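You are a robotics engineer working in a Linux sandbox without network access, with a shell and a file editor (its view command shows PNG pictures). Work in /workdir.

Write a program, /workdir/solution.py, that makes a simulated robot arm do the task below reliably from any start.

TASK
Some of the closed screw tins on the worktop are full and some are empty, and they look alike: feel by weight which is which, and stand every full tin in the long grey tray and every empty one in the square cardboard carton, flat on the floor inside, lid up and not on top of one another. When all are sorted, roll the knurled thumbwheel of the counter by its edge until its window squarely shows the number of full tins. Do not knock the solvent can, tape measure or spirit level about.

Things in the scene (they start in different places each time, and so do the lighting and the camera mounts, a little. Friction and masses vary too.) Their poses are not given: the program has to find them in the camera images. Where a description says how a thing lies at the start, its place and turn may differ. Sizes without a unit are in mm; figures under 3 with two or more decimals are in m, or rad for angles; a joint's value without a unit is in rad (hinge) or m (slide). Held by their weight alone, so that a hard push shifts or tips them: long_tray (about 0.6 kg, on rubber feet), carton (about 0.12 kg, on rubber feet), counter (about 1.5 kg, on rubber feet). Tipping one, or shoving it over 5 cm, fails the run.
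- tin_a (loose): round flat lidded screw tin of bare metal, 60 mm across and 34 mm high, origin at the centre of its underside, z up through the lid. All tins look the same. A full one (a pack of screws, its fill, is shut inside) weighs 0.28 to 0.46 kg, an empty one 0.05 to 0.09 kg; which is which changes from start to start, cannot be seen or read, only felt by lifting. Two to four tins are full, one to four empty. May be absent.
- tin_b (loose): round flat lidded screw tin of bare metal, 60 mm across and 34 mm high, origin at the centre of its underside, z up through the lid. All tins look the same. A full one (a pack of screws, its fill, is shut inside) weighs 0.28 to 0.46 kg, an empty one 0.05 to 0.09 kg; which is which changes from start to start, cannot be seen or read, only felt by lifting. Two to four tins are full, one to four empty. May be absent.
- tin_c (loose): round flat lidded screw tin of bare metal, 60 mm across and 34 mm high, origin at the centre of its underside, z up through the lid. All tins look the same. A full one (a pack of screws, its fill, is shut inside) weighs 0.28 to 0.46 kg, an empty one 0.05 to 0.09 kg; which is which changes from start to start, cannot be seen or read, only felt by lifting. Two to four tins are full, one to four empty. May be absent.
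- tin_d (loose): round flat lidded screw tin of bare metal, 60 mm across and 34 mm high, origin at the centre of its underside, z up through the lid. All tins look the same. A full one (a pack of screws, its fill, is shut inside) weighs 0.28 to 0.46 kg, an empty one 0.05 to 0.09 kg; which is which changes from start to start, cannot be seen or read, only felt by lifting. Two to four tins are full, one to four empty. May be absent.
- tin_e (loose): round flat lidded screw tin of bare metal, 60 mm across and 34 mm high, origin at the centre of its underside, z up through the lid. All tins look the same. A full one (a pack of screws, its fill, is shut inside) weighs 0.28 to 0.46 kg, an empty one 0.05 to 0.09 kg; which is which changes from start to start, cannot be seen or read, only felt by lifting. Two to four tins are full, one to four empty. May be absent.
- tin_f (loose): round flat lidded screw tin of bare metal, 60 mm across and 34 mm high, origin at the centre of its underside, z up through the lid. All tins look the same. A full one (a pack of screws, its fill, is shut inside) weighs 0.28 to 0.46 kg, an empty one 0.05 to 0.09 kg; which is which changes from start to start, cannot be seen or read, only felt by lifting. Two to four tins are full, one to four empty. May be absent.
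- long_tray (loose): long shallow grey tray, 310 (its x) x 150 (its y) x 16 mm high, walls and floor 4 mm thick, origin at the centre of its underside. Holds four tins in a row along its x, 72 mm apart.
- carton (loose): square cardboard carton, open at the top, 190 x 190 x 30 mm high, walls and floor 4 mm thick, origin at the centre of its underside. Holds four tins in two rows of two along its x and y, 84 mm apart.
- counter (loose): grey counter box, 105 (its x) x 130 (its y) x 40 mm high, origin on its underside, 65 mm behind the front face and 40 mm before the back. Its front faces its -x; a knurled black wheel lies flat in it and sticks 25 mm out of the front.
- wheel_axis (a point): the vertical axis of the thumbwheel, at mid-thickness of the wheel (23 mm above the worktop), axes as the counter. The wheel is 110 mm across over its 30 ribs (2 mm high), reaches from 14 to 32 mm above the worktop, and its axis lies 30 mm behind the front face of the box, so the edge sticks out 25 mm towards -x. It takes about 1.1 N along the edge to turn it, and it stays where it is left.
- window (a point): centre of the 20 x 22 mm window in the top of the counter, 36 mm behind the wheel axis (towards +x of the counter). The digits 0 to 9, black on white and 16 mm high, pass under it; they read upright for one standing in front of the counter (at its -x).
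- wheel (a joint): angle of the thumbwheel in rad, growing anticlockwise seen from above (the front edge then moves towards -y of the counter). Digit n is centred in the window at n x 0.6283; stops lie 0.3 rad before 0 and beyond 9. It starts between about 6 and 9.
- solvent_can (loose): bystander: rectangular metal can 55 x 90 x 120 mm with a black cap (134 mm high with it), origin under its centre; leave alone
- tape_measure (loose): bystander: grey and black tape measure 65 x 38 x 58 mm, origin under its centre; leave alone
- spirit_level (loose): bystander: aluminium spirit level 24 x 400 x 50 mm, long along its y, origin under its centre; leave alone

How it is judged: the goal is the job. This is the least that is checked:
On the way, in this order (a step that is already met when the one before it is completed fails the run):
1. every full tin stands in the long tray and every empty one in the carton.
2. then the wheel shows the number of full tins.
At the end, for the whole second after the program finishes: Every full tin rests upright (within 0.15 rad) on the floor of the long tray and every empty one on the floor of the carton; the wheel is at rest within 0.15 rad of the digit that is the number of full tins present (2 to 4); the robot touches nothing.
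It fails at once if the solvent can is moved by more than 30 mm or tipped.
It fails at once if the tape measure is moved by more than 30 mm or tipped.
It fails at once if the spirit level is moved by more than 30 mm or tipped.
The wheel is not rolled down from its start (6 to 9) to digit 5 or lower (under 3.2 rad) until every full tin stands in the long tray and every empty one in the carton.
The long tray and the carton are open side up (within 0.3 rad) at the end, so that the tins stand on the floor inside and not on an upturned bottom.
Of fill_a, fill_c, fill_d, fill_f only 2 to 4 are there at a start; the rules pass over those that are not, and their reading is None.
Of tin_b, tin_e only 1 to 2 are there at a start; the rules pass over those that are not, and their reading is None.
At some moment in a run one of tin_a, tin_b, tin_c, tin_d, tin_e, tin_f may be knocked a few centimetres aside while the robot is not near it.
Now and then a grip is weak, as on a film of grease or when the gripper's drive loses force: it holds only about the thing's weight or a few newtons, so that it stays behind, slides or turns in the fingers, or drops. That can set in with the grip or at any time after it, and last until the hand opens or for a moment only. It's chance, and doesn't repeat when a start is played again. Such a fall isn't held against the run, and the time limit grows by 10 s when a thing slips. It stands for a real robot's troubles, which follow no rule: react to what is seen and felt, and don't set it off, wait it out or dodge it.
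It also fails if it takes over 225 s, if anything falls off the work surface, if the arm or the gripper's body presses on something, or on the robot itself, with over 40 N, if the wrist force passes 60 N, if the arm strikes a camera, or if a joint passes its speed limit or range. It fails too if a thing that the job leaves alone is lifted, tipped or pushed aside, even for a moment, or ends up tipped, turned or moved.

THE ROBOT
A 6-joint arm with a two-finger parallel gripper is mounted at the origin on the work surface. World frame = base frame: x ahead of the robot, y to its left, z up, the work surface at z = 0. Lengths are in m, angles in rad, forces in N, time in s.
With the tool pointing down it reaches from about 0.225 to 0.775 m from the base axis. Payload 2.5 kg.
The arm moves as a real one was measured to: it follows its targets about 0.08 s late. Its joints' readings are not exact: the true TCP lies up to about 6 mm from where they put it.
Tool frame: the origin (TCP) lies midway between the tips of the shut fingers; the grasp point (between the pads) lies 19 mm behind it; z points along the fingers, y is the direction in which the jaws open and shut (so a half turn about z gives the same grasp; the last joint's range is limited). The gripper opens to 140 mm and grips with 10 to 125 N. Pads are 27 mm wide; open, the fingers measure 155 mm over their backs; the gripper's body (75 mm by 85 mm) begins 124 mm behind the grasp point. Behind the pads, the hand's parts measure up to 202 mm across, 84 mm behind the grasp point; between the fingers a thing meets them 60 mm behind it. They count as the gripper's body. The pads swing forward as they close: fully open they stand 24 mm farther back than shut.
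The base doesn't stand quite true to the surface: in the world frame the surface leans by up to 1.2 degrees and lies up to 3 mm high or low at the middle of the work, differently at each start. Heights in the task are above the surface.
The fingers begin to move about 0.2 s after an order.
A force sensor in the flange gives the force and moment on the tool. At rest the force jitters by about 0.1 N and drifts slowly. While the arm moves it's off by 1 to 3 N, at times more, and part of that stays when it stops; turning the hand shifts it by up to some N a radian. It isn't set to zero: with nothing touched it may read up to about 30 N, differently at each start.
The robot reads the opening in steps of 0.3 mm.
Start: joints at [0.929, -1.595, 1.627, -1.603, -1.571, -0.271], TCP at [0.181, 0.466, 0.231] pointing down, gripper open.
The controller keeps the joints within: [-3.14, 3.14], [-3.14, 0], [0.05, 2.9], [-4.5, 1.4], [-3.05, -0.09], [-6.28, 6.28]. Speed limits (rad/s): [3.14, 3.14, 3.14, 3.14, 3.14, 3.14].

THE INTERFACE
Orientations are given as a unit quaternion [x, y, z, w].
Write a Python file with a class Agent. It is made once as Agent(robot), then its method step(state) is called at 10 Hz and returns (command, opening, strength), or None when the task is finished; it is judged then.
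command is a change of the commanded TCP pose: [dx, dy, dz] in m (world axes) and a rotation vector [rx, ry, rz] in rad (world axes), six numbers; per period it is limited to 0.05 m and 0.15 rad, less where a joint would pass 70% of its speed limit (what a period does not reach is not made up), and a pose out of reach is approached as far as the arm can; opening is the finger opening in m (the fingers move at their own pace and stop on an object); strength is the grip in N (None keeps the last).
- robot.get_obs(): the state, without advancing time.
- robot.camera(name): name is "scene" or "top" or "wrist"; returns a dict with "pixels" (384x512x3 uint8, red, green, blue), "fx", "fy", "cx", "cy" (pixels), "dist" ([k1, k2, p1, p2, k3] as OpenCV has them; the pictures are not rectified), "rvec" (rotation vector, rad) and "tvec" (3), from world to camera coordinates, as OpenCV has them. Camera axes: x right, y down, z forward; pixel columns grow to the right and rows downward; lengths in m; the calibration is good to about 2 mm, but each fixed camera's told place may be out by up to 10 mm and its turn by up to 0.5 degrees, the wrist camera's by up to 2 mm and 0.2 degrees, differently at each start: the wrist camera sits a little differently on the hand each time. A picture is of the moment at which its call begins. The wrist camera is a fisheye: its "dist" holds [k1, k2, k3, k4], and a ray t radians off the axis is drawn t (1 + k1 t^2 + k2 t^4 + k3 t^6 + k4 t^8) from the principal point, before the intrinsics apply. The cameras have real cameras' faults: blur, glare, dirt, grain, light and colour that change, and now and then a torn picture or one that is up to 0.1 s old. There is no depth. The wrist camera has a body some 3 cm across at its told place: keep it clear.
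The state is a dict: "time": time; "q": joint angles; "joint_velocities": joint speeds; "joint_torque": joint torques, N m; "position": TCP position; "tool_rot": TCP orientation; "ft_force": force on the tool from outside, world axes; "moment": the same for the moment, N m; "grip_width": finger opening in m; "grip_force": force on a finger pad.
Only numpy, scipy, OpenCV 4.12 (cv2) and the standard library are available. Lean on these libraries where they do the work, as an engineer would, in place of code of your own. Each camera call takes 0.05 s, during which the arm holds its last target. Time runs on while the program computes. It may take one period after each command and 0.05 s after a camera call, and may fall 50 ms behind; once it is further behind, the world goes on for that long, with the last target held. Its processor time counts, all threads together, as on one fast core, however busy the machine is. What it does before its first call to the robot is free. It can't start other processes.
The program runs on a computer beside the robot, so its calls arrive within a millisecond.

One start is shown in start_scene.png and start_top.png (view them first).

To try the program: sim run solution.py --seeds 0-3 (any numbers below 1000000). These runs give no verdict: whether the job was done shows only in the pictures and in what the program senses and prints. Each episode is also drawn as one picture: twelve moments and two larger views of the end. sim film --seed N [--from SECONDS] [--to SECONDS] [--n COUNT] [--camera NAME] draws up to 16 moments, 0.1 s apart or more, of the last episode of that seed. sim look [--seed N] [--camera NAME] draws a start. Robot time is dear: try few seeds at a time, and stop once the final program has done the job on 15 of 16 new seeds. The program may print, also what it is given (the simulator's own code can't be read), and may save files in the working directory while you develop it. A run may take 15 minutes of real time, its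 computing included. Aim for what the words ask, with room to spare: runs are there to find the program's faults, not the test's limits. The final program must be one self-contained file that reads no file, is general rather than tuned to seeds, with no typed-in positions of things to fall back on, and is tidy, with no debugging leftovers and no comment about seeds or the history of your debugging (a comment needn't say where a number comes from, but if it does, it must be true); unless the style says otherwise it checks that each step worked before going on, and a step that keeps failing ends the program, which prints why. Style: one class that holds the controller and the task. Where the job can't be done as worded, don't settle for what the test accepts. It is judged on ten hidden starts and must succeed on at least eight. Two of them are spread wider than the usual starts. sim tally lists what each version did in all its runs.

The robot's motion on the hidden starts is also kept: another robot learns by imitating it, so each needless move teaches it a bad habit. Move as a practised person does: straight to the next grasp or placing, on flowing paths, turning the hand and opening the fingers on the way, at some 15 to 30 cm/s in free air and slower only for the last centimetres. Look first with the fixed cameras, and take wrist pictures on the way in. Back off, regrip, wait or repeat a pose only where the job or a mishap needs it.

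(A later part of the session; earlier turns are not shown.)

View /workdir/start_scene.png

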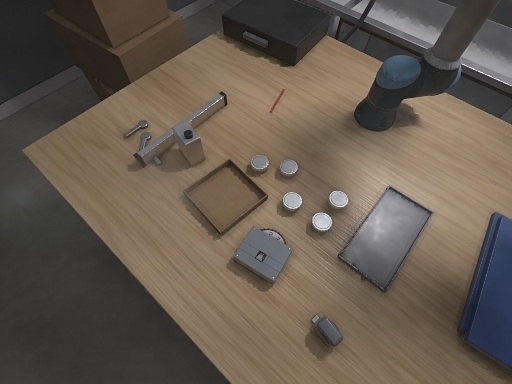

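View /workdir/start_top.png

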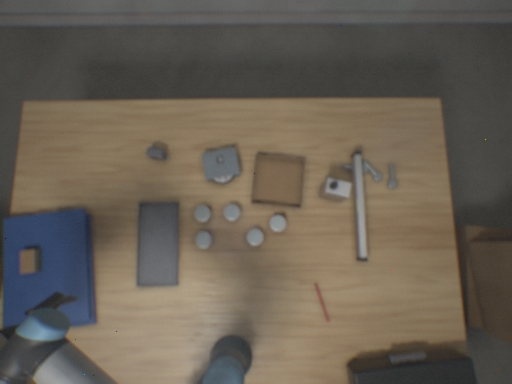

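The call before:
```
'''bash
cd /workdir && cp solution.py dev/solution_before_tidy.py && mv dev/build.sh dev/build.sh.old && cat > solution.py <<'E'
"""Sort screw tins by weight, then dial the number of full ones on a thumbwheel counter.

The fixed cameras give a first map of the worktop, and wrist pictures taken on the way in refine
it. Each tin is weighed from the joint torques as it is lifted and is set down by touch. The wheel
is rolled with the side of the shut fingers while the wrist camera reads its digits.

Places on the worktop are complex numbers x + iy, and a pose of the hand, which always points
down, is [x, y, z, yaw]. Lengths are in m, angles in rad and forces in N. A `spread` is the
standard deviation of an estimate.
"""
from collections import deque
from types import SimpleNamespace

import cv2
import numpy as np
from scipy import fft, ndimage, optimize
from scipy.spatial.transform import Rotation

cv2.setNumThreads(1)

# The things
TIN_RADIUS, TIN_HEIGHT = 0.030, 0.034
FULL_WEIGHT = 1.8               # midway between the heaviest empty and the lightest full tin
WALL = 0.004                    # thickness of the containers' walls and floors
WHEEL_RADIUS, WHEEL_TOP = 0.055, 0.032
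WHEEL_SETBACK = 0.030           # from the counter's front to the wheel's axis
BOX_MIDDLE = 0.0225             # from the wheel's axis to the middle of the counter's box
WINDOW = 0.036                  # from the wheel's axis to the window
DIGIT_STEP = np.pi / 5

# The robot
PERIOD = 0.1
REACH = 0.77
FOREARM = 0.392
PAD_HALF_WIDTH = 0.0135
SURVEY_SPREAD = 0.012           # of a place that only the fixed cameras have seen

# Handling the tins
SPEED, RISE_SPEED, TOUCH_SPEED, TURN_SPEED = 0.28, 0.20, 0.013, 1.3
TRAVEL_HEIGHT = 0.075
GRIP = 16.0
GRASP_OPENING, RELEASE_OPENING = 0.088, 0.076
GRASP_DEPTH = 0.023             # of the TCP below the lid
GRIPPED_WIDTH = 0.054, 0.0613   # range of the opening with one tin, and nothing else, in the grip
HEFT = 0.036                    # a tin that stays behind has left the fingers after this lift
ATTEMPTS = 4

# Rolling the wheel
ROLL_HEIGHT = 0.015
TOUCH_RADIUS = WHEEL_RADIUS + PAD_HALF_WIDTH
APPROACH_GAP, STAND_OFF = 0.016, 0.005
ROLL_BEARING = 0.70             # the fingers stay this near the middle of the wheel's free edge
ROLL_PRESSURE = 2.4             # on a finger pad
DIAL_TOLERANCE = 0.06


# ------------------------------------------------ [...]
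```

```text
1249 solution.py
templates 0.0 0.024805497
(0.0525+0.065j)
24 2@5.1:0.9 2@5.1:0.7 5@39.9:0.8 5@40.5:1.7 5@41.0:0.2 5@41.5:0.2 4@47.0:0.8
25
26 4@8.2:0.9 4@9.9:1.1 4@10.8:1.2 4@14.1:0.7 4@14.6:0.2 0@28.6:1.2
27 2@9.5:2.9
28
29
30
31
32
33
34
35 2@19.2:2.1 0@25.2:0.7 2@32.9:1.1
36 4@28.5:0.2
37
38
39
40
41
42
43
44
45 1@10.5:0.6 5@16.6:2.2
46
47 2@22.4:0.4
48
```

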